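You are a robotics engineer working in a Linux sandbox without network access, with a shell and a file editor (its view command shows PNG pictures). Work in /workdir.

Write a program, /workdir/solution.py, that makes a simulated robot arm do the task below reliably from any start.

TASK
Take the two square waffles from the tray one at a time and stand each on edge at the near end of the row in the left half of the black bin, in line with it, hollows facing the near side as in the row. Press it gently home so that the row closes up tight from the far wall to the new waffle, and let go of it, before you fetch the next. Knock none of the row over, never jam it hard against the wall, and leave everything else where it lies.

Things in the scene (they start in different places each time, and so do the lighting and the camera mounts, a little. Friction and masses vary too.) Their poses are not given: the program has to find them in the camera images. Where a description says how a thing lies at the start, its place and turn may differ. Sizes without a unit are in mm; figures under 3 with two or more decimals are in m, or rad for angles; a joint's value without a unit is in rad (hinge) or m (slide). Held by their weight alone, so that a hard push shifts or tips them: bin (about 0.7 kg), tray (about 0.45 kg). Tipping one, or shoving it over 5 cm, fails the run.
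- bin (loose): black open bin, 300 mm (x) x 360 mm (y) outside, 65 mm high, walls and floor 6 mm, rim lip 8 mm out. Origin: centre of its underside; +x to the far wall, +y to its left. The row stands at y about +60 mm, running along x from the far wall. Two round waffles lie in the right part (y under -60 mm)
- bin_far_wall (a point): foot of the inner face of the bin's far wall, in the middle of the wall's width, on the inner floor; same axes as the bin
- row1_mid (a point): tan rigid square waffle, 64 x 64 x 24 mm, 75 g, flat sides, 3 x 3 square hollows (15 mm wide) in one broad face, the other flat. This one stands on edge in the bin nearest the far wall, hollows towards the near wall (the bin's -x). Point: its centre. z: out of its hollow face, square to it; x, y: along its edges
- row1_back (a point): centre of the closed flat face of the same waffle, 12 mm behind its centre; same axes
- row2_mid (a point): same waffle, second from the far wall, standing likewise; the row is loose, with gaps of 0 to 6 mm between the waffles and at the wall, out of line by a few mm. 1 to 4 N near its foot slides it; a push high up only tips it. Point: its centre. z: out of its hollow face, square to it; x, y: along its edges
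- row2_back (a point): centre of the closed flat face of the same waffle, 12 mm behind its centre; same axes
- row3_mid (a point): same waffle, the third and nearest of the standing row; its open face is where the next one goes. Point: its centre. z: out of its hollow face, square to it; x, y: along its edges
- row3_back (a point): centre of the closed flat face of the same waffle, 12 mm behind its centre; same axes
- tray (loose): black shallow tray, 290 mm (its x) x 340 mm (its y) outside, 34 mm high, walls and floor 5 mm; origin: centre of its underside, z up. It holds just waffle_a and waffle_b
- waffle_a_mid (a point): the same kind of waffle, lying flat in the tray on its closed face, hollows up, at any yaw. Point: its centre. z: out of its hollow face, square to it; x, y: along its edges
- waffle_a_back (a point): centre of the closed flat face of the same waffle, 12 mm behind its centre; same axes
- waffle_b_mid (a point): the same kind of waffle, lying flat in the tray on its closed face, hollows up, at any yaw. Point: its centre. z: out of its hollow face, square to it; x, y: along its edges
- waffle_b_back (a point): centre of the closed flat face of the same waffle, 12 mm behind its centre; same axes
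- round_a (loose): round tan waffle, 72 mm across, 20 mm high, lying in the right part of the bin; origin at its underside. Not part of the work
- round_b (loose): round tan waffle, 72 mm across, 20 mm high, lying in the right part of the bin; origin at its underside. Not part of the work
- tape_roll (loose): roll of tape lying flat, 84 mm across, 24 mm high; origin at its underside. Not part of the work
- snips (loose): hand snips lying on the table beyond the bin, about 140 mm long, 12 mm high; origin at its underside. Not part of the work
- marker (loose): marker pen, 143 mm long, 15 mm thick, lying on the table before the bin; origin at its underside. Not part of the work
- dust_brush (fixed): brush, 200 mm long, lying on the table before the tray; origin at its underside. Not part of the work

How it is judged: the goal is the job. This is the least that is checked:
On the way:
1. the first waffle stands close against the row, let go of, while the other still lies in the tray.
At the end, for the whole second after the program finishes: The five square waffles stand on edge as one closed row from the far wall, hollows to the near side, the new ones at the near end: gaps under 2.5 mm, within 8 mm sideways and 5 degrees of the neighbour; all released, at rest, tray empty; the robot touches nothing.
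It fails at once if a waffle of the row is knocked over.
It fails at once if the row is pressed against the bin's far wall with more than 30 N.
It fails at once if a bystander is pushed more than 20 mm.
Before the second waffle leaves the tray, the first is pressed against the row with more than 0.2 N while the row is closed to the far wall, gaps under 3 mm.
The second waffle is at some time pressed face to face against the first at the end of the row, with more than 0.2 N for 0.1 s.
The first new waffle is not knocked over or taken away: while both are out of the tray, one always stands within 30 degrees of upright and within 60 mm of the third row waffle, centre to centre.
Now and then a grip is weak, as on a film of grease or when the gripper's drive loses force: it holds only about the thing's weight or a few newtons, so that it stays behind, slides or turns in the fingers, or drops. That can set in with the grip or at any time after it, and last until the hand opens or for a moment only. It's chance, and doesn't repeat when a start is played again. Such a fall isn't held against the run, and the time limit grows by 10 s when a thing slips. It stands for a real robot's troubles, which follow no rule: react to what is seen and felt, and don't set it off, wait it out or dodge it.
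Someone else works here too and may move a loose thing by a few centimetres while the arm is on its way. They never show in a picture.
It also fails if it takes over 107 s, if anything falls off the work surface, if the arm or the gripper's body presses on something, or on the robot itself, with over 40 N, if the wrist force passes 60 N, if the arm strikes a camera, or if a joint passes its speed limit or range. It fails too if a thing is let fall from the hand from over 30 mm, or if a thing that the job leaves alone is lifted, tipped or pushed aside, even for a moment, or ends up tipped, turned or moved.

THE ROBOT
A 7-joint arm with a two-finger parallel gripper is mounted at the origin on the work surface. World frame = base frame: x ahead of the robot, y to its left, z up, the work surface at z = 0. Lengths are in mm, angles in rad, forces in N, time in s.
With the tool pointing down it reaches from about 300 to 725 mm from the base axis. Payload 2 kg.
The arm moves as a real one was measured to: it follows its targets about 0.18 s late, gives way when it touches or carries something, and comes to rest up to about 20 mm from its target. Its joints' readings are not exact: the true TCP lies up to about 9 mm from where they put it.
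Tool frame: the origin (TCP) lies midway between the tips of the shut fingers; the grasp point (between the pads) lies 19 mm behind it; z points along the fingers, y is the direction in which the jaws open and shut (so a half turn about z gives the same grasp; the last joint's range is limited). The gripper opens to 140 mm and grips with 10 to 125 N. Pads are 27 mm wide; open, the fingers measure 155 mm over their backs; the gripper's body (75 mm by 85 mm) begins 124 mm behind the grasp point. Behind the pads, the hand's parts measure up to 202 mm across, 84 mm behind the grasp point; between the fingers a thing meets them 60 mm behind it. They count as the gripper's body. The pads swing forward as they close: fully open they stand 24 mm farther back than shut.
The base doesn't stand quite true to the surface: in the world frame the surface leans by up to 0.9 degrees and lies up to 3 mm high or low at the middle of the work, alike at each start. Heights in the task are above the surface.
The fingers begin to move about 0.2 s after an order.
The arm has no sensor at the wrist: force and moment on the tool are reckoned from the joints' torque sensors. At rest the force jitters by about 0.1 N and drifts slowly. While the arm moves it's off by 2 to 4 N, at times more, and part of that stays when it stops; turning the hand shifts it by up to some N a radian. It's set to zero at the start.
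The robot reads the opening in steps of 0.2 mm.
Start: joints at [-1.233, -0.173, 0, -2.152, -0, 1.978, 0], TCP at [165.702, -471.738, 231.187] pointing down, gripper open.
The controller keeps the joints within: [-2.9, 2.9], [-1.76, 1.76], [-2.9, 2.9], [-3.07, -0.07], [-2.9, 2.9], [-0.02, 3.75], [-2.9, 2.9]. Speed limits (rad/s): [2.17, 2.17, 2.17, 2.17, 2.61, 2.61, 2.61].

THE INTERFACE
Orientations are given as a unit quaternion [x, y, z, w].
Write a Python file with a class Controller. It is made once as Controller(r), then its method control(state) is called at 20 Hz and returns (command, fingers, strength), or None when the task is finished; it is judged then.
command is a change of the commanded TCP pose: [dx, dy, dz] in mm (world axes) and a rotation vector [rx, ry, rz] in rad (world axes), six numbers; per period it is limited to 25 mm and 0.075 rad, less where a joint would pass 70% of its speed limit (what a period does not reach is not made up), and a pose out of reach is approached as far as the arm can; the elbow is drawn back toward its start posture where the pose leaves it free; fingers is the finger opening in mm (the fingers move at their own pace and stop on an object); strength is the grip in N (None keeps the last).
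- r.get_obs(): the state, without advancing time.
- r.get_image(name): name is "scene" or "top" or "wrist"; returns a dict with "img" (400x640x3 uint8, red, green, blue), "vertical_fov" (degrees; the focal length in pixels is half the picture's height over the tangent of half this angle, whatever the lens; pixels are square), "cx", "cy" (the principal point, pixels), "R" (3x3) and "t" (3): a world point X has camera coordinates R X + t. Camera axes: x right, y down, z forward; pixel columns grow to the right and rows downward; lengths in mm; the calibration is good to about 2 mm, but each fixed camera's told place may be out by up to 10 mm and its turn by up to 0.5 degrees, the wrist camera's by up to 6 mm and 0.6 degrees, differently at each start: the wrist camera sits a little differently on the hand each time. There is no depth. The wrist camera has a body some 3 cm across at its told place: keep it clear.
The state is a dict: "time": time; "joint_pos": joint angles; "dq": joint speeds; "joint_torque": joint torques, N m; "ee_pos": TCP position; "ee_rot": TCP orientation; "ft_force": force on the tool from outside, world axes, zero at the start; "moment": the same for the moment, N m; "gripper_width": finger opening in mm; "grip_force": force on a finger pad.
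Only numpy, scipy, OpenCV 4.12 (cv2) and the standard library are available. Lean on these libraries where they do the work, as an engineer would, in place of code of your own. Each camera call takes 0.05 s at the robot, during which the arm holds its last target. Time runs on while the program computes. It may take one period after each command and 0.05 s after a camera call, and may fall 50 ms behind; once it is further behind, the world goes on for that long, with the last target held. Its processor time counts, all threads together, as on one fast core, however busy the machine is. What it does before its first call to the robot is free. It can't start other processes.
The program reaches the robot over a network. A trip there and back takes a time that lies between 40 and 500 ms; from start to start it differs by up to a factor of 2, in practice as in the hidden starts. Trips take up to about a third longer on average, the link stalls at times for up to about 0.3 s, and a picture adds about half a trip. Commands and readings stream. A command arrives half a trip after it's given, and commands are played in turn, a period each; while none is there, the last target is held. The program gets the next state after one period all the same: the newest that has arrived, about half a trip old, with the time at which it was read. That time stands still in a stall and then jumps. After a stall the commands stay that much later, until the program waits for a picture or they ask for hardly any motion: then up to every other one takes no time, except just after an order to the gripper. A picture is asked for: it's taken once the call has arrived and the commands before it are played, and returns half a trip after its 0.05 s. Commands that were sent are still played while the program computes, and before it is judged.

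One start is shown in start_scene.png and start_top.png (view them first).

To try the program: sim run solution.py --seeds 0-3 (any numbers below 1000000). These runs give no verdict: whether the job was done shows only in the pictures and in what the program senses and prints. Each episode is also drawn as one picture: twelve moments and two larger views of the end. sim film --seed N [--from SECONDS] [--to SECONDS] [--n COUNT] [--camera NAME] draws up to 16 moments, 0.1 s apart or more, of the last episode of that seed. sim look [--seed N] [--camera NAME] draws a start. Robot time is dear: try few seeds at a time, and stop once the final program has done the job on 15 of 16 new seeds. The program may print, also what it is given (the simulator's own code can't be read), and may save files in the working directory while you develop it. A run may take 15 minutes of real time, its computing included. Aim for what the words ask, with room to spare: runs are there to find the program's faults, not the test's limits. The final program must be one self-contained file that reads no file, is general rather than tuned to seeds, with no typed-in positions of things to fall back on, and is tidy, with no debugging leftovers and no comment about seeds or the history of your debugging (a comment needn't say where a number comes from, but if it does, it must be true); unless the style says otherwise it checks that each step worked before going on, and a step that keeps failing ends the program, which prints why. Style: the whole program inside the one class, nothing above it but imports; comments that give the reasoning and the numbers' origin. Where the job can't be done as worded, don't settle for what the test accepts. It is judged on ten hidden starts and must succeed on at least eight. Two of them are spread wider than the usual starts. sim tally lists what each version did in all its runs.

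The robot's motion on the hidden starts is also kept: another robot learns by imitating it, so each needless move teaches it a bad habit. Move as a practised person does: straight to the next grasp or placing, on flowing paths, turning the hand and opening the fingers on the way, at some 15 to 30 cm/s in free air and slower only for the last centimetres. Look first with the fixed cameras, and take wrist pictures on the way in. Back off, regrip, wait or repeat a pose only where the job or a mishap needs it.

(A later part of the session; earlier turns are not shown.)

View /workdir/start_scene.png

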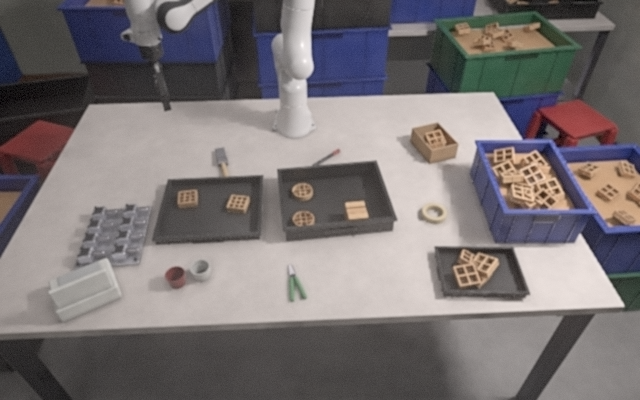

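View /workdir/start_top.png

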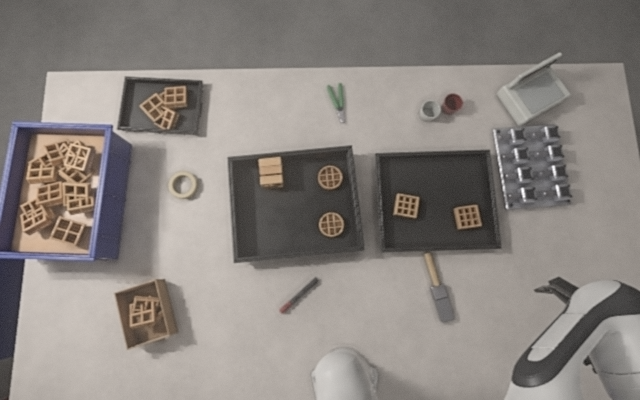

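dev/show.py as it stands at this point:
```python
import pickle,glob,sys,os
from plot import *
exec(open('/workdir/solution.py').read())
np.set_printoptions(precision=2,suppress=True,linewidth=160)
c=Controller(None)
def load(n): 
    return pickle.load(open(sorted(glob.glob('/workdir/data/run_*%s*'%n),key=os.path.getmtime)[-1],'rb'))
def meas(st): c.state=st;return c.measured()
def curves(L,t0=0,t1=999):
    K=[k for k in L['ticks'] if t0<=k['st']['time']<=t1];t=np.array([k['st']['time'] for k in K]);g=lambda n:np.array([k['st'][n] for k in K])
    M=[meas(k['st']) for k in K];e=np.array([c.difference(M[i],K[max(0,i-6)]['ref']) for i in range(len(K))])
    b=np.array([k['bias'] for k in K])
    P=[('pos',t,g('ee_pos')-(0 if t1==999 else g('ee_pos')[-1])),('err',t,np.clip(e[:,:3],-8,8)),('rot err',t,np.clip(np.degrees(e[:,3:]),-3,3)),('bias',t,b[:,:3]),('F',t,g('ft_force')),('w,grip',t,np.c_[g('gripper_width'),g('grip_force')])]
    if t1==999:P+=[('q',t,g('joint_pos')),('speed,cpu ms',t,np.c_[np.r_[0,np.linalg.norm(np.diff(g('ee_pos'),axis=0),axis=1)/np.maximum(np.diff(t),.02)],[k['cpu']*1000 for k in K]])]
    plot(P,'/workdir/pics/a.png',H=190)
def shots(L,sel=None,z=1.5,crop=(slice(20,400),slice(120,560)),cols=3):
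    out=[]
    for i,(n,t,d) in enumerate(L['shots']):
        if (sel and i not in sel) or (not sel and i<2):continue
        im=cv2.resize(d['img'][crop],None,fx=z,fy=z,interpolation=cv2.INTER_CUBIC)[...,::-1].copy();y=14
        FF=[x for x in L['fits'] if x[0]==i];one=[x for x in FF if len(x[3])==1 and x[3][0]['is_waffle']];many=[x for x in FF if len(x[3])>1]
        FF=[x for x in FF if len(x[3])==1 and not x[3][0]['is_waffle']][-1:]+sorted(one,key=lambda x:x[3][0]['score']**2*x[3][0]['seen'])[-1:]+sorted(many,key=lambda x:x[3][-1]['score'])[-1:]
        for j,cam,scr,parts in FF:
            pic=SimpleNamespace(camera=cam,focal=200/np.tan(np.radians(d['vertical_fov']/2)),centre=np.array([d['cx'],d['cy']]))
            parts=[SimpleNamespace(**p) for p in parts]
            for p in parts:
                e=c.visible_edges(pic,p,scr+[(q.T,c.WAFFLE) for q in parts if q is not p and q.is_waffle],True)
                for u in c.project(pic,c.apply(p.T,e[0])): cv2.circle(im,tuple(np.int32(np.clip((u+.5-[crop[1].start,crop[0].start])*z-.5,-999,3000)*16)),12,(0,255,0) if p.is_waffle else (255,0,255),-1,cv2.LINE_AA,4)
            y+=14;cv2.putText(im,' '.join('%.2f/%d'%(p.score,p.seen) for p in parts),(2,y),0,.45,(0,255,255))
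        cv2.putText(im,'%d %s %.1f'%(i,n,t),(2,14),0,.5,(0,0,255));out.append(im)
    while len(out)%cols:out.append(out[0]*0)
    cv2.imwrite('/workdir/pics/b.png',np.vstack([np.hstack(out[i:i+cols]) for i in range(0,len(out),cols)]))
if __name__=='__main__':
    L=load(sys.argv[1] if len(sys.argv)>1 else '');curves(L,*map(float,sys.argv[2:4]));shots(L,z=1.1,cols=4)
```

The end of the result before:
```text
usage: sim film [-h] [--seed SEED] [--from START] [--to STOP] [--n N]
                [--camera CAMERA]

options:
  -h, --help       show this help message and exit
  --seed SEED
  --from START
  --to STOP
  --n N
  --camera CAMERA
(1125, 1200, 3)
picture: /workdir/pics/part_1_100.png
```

```bash
cd /workdir; cat > dev/ends.py <<'E'
import cv2,sys,glob,numpy as np,os
out=[]
for s in sys.argv[1:]:
    im=cv2.imread(max(glob.glob('/workdir/pics/film_*_%s.png'%s),key=os.path.getmtime));w=im[675:,:600];t=im[675:,600:]
    a=cv2.resize(w[130:350,240:420],(450,550),interpolation=cv2.INTER_CUBIC);b=cv2.resize(t[110:290,160:385],(450,360),interpolation=cv2.INTER_CUBIC)
    cv2.putText(a,s,(4,20),0,.7,(0,0,255),2);out.append(np.vstack([a,b]))
while len(out)%4:out.append(out[0]*0)
cv2.imwrite('/workdir/pics/b.png',np.vstack([np.hstack(out[i:i+4]) for i in range(0,len(out),4)]))
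E
python dev/ends.py 100 101 102 103 104 105 106 107
```

View /workdir/pics/b.png

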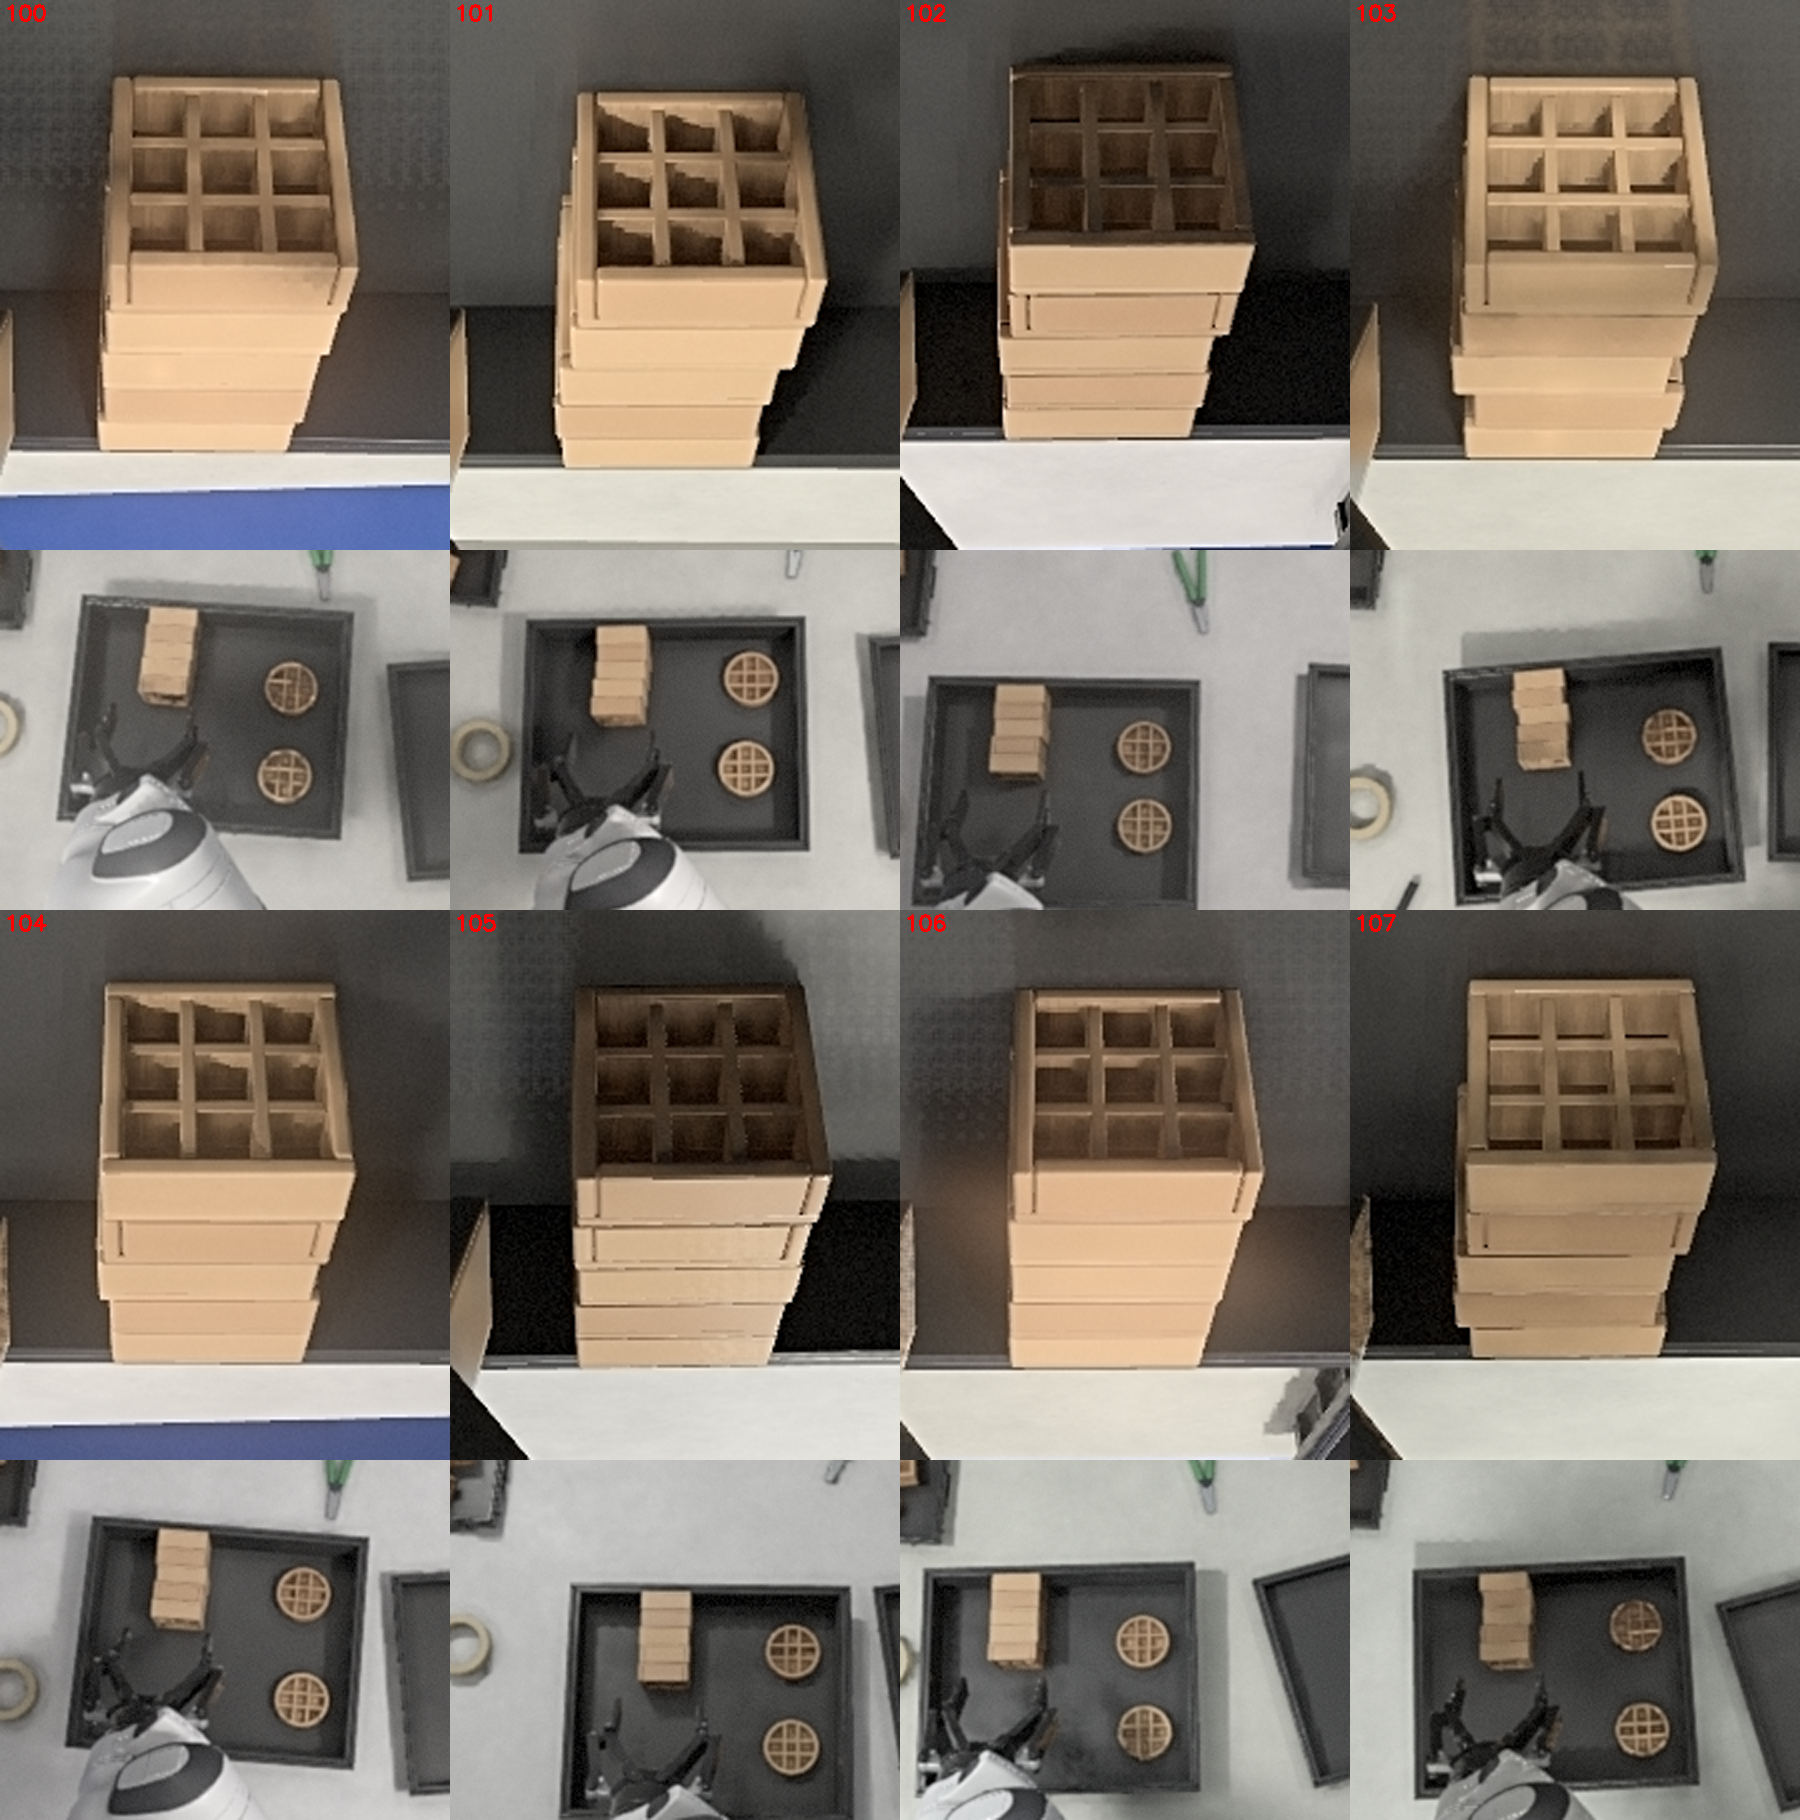

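```bash
cd /workdir; sim run solution.py --seeds 108-115 | grep -v drawn | tee dev/final2.txt; python dev/ends.py 108 109 110 111 112 113 114 115; python -c "
import cv2,numpy as np
o=[cv2.resize(cv2.imread('pics/film_51_%d.png'%s)[675+220:675+300,280:400],None,fx=7,fy=7,interpolation=cv2.INTER_CUBIC) for s in (105,102)]
cv2.imwrite('pics/a.png',np.hstack(o))"
```

View /workdir/pics/b.png

View /workdir/pics/a.png

```text
seed 108: ran (29.25 s, 0.84 s of it while the program computed)
  peaks (forces smoothed over 0.04 s; joint_speed as a share of its limit): {'wrist_N': 7.5, 'joint_speed': 0.52}
  printed:
    Done: 5 waffles stand in a closed row.
seed 109: ran (30.22 s, 0.72 s of it while the program computed)
  peaks (forces smoothed over 0.04 s; joint_speed as a share of its limit): {'wrist_N': 4.28, 'joint_speed': 0.56}
  printed:
    Done: 5 waffles stand in a closed row.
seed 110: ran (29.91 s, 0.74 s of it while the program computed)
  peaks (forces smoothed over 0.04 s; joint_speed as a share of its limit): {'wrist_N': 5.18, 'joint_speed': 0.54}
  printed:
    Done: 5 waffles stand in a closed row.
seed 111: ran (27.93 s, 0.77 s of it while the program computed)
  peaks (forces smoothed over 0.04 s; joint_speed as a share of its limit): {'wrist_N': 4.43, 'joint_speed': 0.55}
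  printed:
    Done: 5 waffles stand in a closed row.
seed 112: ran (28.89 s, 0.68 s of it while the program computed)
  peaks (forces smoothed over 0.04 s; joint_speed as a share of its limit): {'wrist_N': 4.86, 'joint_speed': 0.55}
  printed:
    Done: 5 waffles stand in a closed row.
seed 113: ran (27.38 s, 0.72 s of it while the program computed)
  peaks (forces smoothed over 0.04 s; joint_speed as a share of its limit): {'wrist_N': 5.45, 'joint_speed': 0.53}
  printed:
    Done: 5 waffles stand in a closed row.
seed 114: ran (41.58 s, 1.12 s of it while the program computed)
  peaks (forces smoothed over 0.04 s; joint_speed as a share of its limit): {'wrist_N': 6.06, 'joint_speed': 0.55}
  printed:
    At 26.8 s the waffle slid in the fingers.
    Done: 5 waffles stand in a closed row.
seed 115: ran (28.68 s, 0.68 s of it while the program computed)
  peaks (forces smoothed over 0.04 s; joint_speed as a share of its limit): {'wrist_N': 5.62, 'joint_speed': 0.52}
  printed:
    Done: 5 waffles stand in a closed row.
8 run
```

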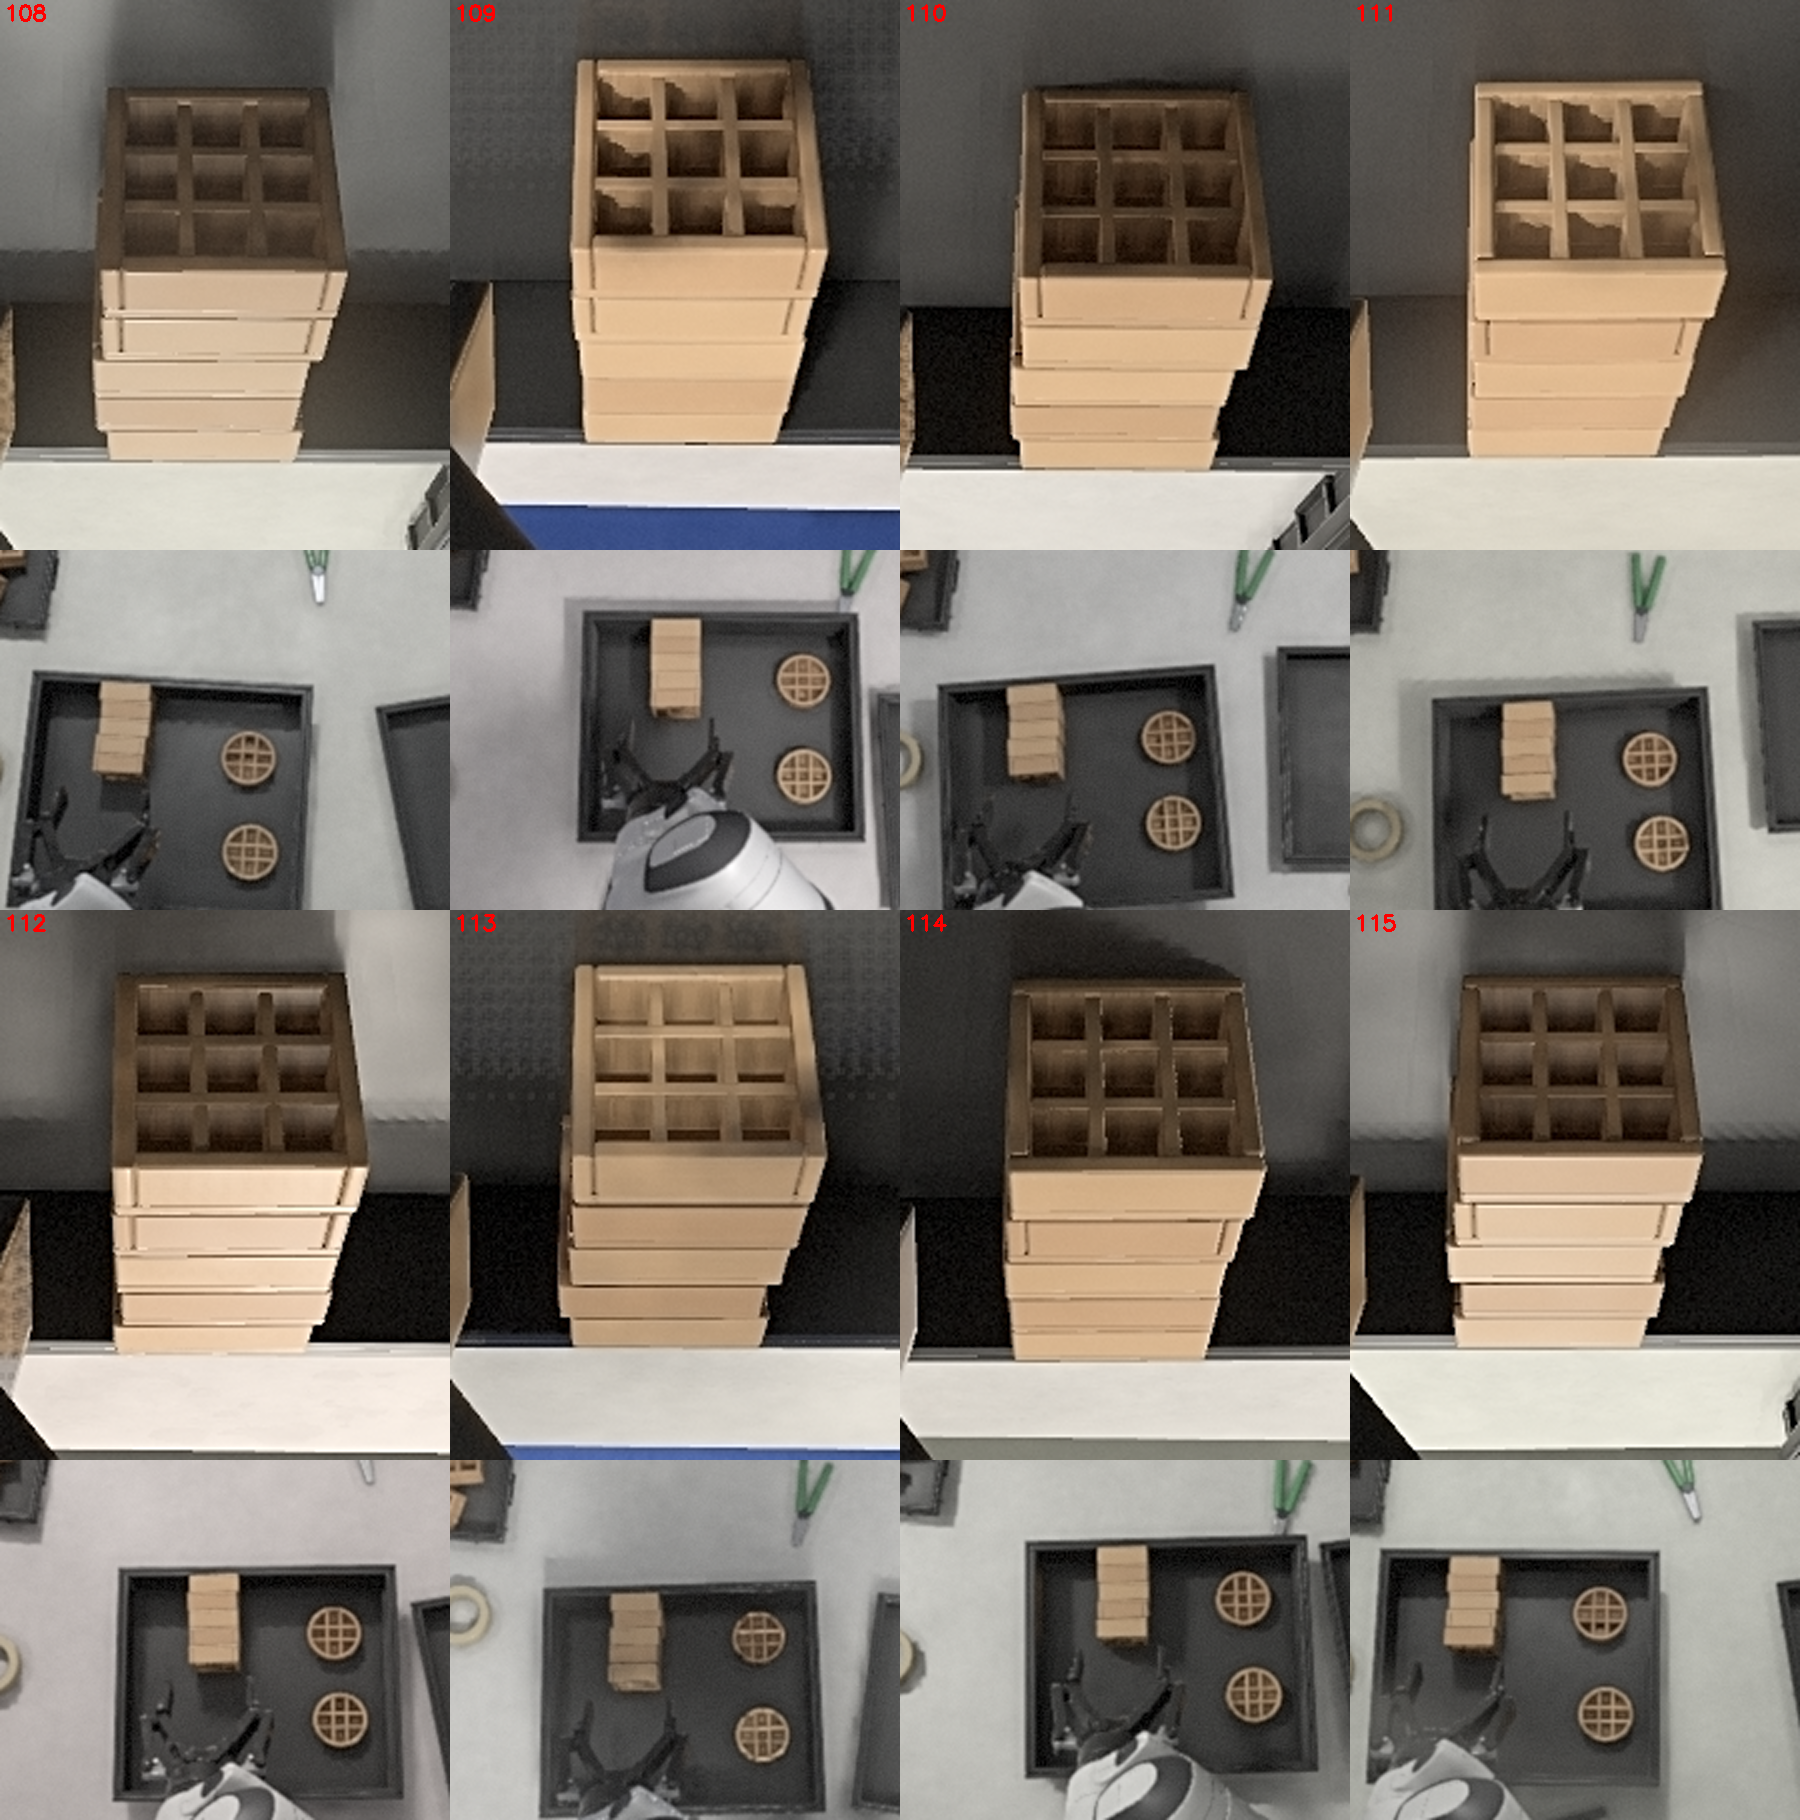

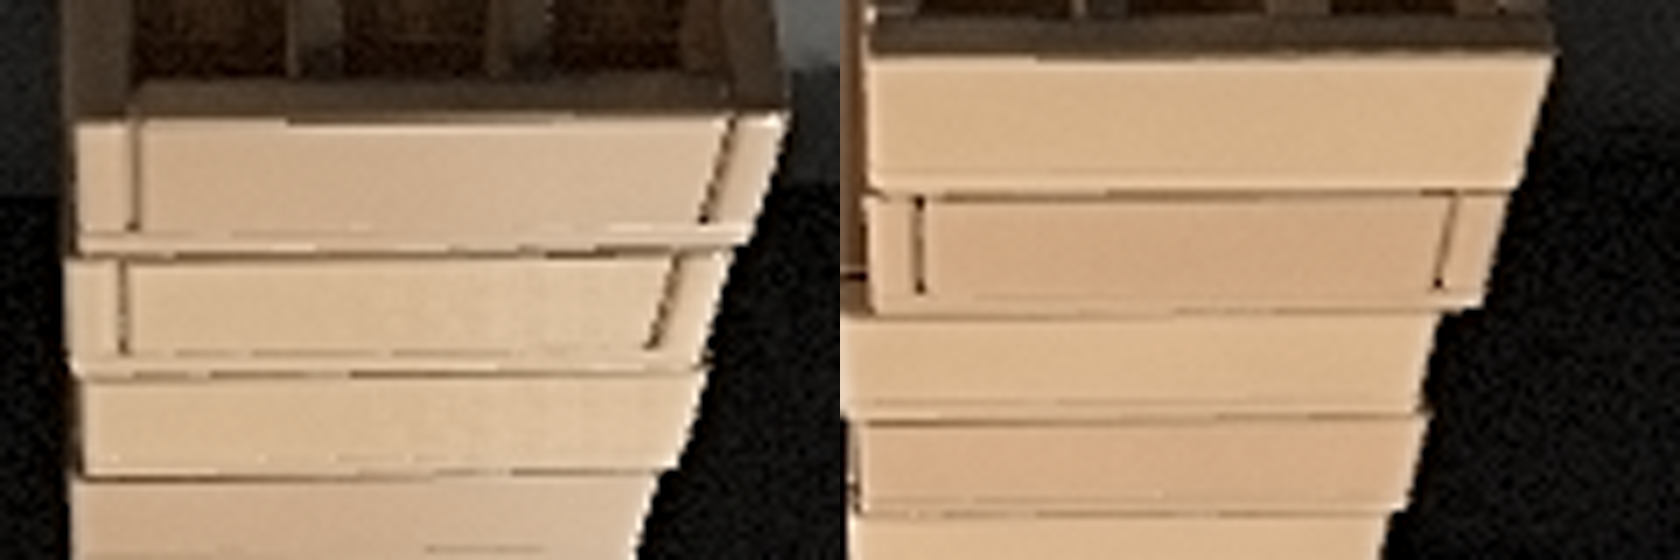

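```bash
cd /workdir; sim film --seed 114 --from 24 --to 40 --n 16 --camera wrist; for s in $(seq 100 115); do sim film --seed $s --from 0 --to 0.1 --n 1 --camera top; done | tail -2; ls pics/part_*_115.png; python -c "
import cv2,glob;print(cv2.imread(glob.glob('pics/part_*_115.png')[0]).shape)"; sim tally | tail -25; md5sum solution.py; grep -n "DBG\|seed\|mark" solution.py
```

```text
picture: /workdir/pics/part_2_114.png
picture: /workdir/pics/part_17_114.png
picture: /workdir/pics/part_18_115.png
pics/part_18_115.png
(450, 1200, 3)
versions 1-14: 32 runs
version 15, dev/drop_18.py: 1 runs, on seeds 18; peak wrist force 4 N, highest fall 86 mm, largest shift of a thing to be left alone 0 mm
version 16, dev/drop_16.py: 1 runs, on seeds 16; peak wrist force 6 N, highest fall 54 mm, largest shift of a thing to be left alone 0 mm
version 17, dev/drop_19.py: 1 runs, on seeds 19; peak wrist force 5 N, highest fall 88 mm, largest shift of a thing to be left alone 2 mm
version 18, dev/drop_17.py: 1 runs, on seeds 17; peak wrist force 3 N, highest fall 32 mm, largest shift of a thing to be left alone 0 mm
version 19, dev/drop_20.py: 1 runs, on seeds 20; peak wrist force 5 N, highest fall 60 mm, largest shift of a thing to be left alone 0 mm
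version 20, dev/drop_18.py: 1 runs, on seeds 18; peak wrist force 4 N, highest fall 85 mm, largest shift of a thing to be left alone 0 mm
version 21, dev/drop_21.py: 1 runs, on seeds 21; peak wrist force 8 N, highest fall 34 mm, largest shift of a thing to be left alone 0 mm
version 22, dev/flip.py: 1 runs, on seeds 22; peak wrist force 7 N, highest fall 1 mm, largest shift of a thing to be left alone 0 mm
version 23, dev/flip.py: 1 runs, on seeds 22; peak wrist force 7 N, highest fall 35 mm, largest shift of a thing to be left alone 0 mm
version 24, dev/mv2.py: 1 runs, on seeds 24; peak wrist force 4 N, highest fall 4 mm, largest shift of a thing to be left alone 0 mm
version 25, dev/mv1.py: 1 runs, on seeds 23; peak wrist force 8 N, highest fall 1 mm, largest shift of a thing to be left alone 0 mm
version 26, solution.py as it stands: 16 runs, on seeds 100-115; peak wrist force 8 N, highest fall 3 mm, largest shift of a thing to be left alone 0 mm
b3a175f277f08ca5670fe652cafaa554  solution.py
368:        pixels but marks waffles in any light."""
```

View /workdir/pics/part_2_114.png

```bash
cd /workdir; python - <<'E'
import cv2,glob,numpy as np,os
o=[]
for s in range(100,116):
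    a=cv2.imread(max(glob.glob('pics/part_*_%d.png'%s),key=os.path.getmtime))[:,:600];b=cv2.imread('pics/film_5[12]_%d.png'.replace('5[12]','51' if s<108 else '52')%s)[675:,600:]
    g=lambda x:cv2.cvtColor(x,cv2.COLOR_BGR2GRAY)
    o.append(np.dstack([g(a),g(a),g(b)])[60:340,110:560])
cv2.imwrite('pics/a.png',np.vstack([np.hstack(o[i:i+4]) for i in range(0,16,4)]))
E
```

View /workdir/pics/a.png

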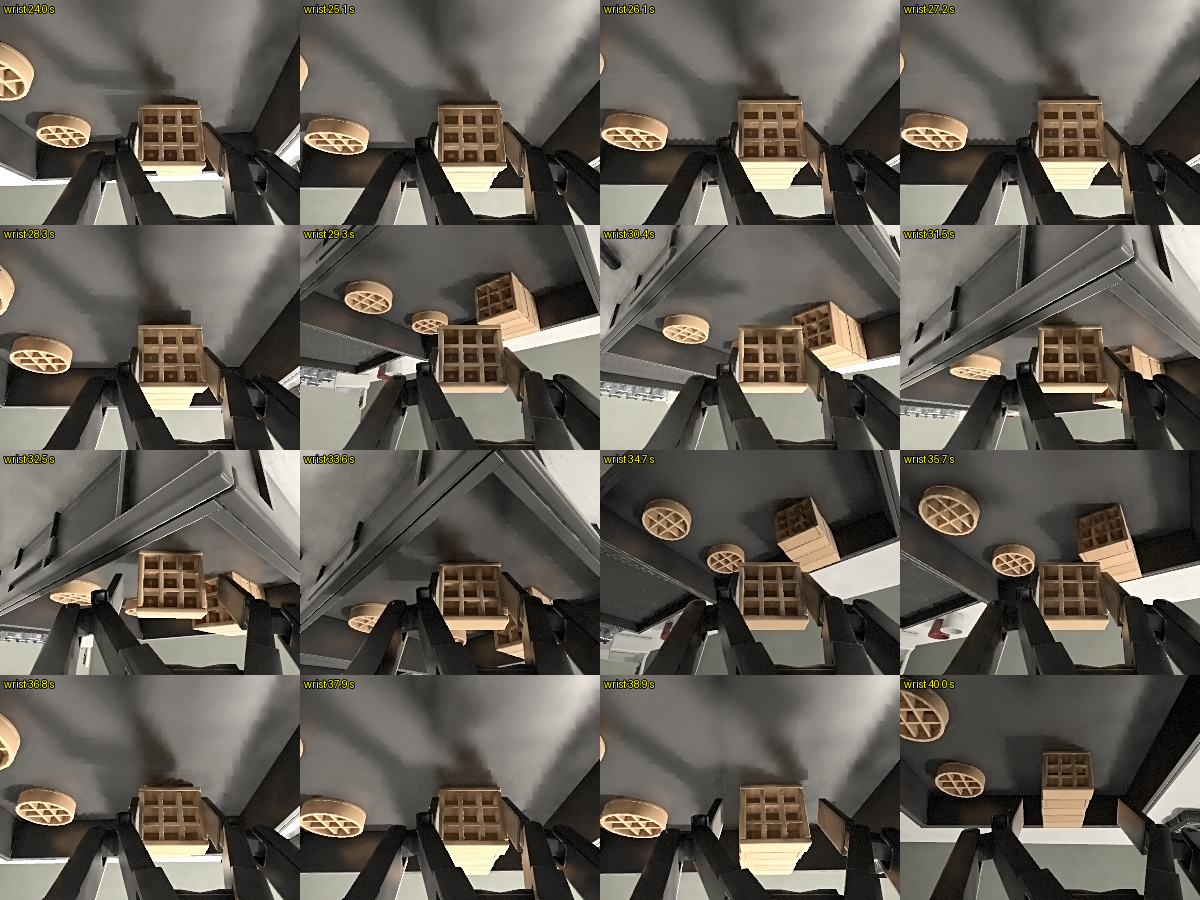

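```text
[ WARN:0@0.773] global loadsave.cpp:275 findDecoder imread_('pics/film_52_108.png'): can't open/read file: check file path/integrity
Traceback (most recent call last):
  File "<stdin>", line 4, in <module>
TypeError: 'NoneType' object is not subscriptable
```

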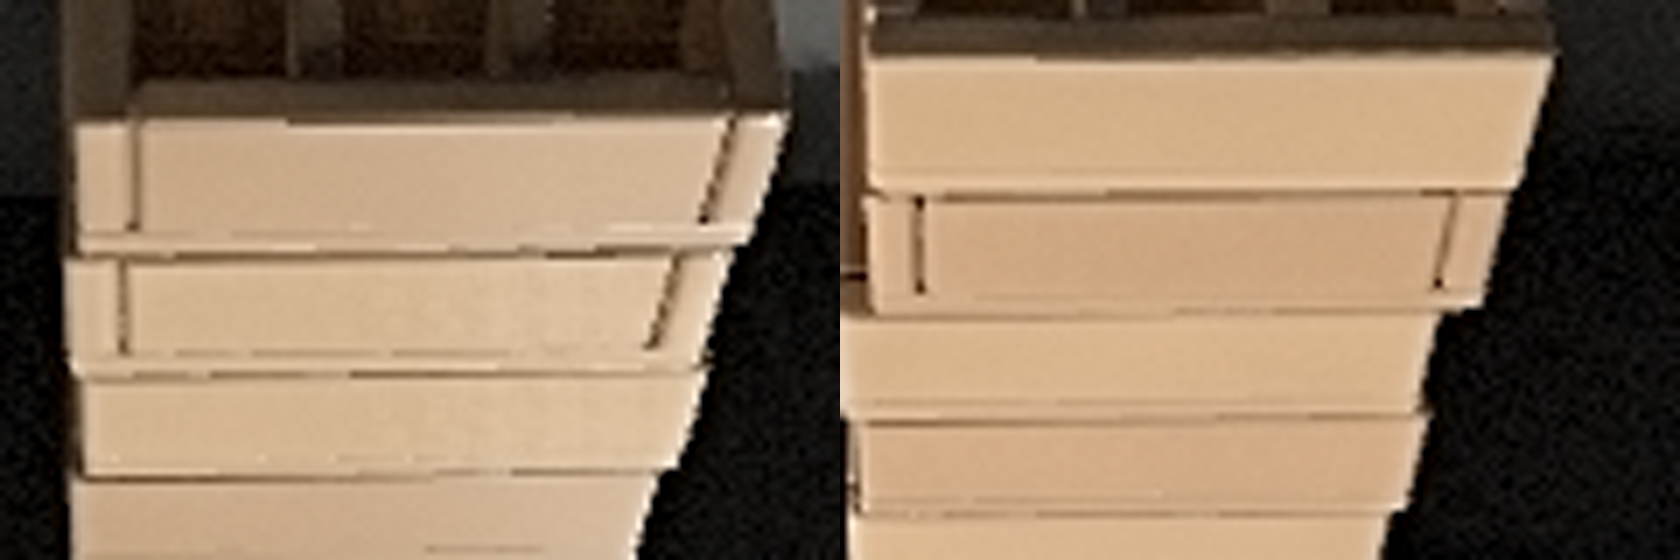

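```bash
cd /workdir; python - <<'E'
import cv2,glob,numpy as np,os
o=[];last=lambda p:cv2.imread(max(glob.glob(p),key=os.path.getmtime),0)
for s in range(100,116):
    a=last('pics/part_*_%d.png'%s)[:,:600];b=last('pics/film_*_%d.png'%s)[675:,600:]
    o.append(np.dstack([a,a,b])[60:340,110:560])
cv2.imwrite('pics/a.png',np.vstack([np.hstack(o[i:i+4]) for i in range(0,16,4)]))
E
```

View /workdir/pics/a.png

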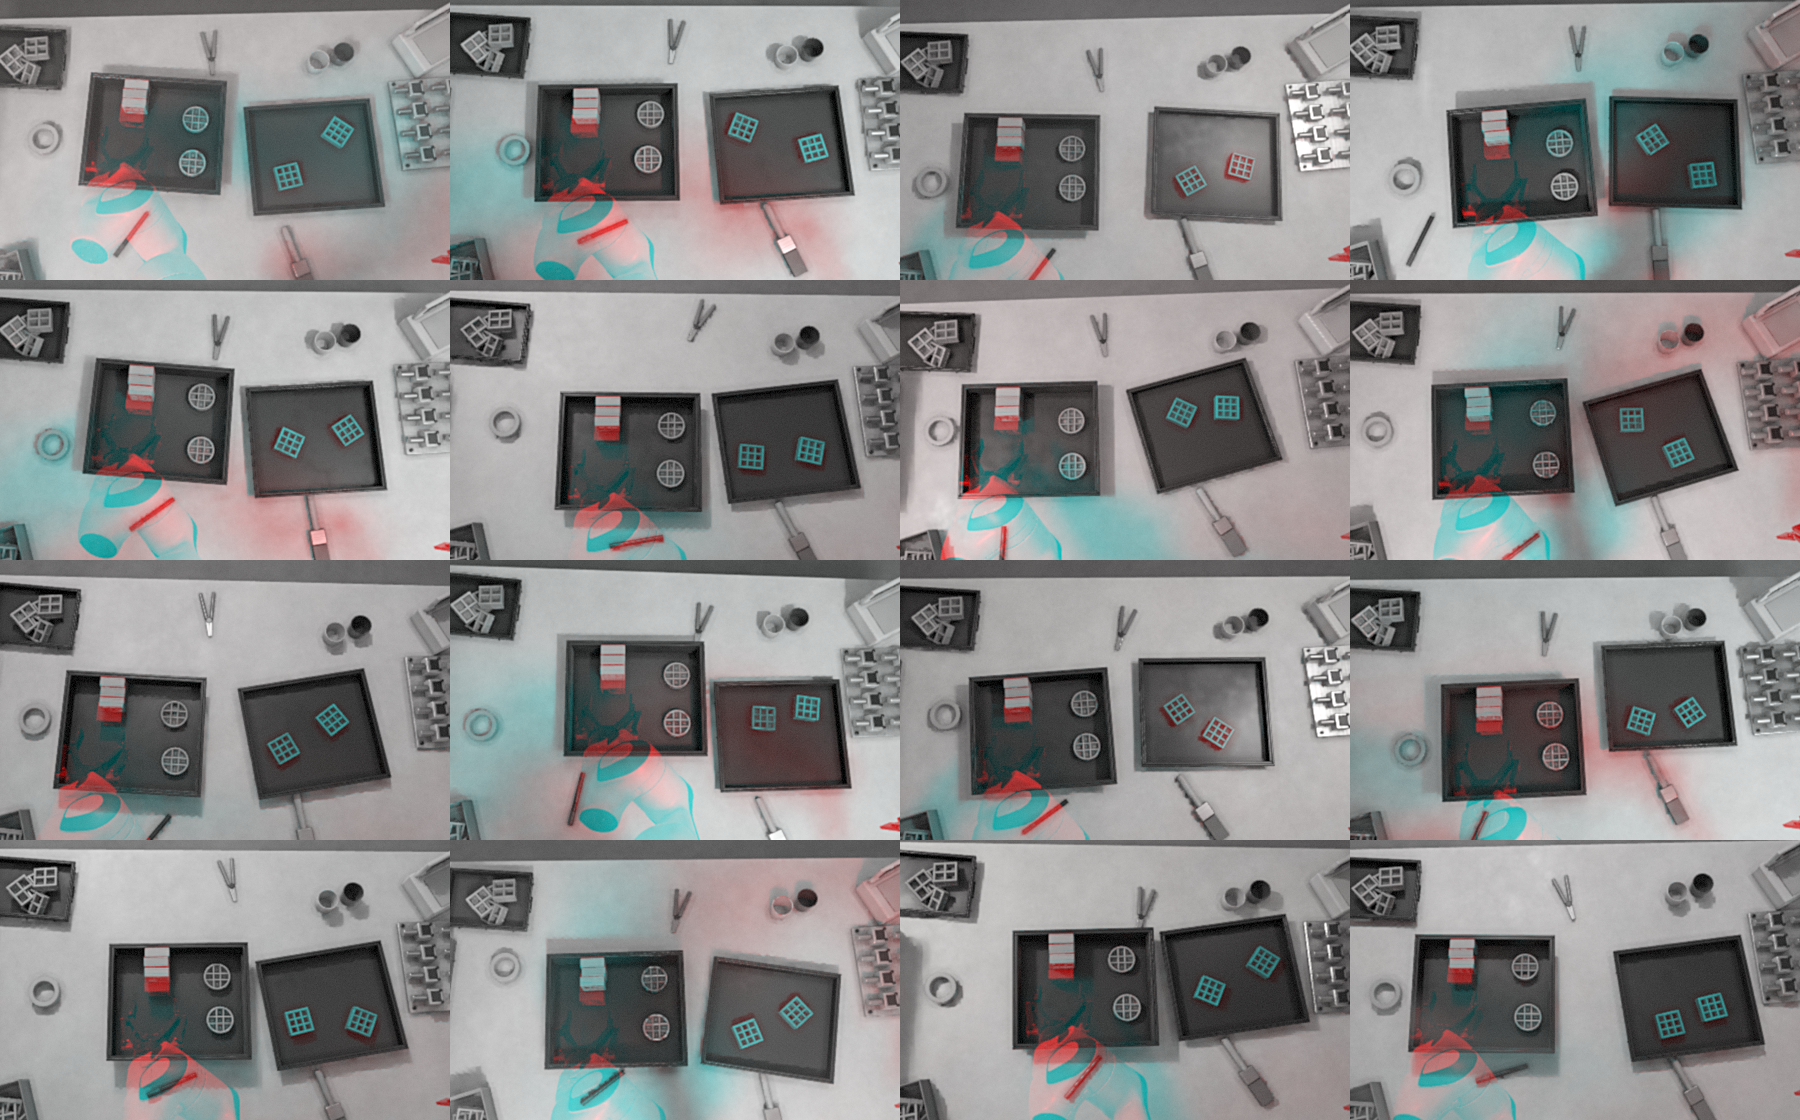

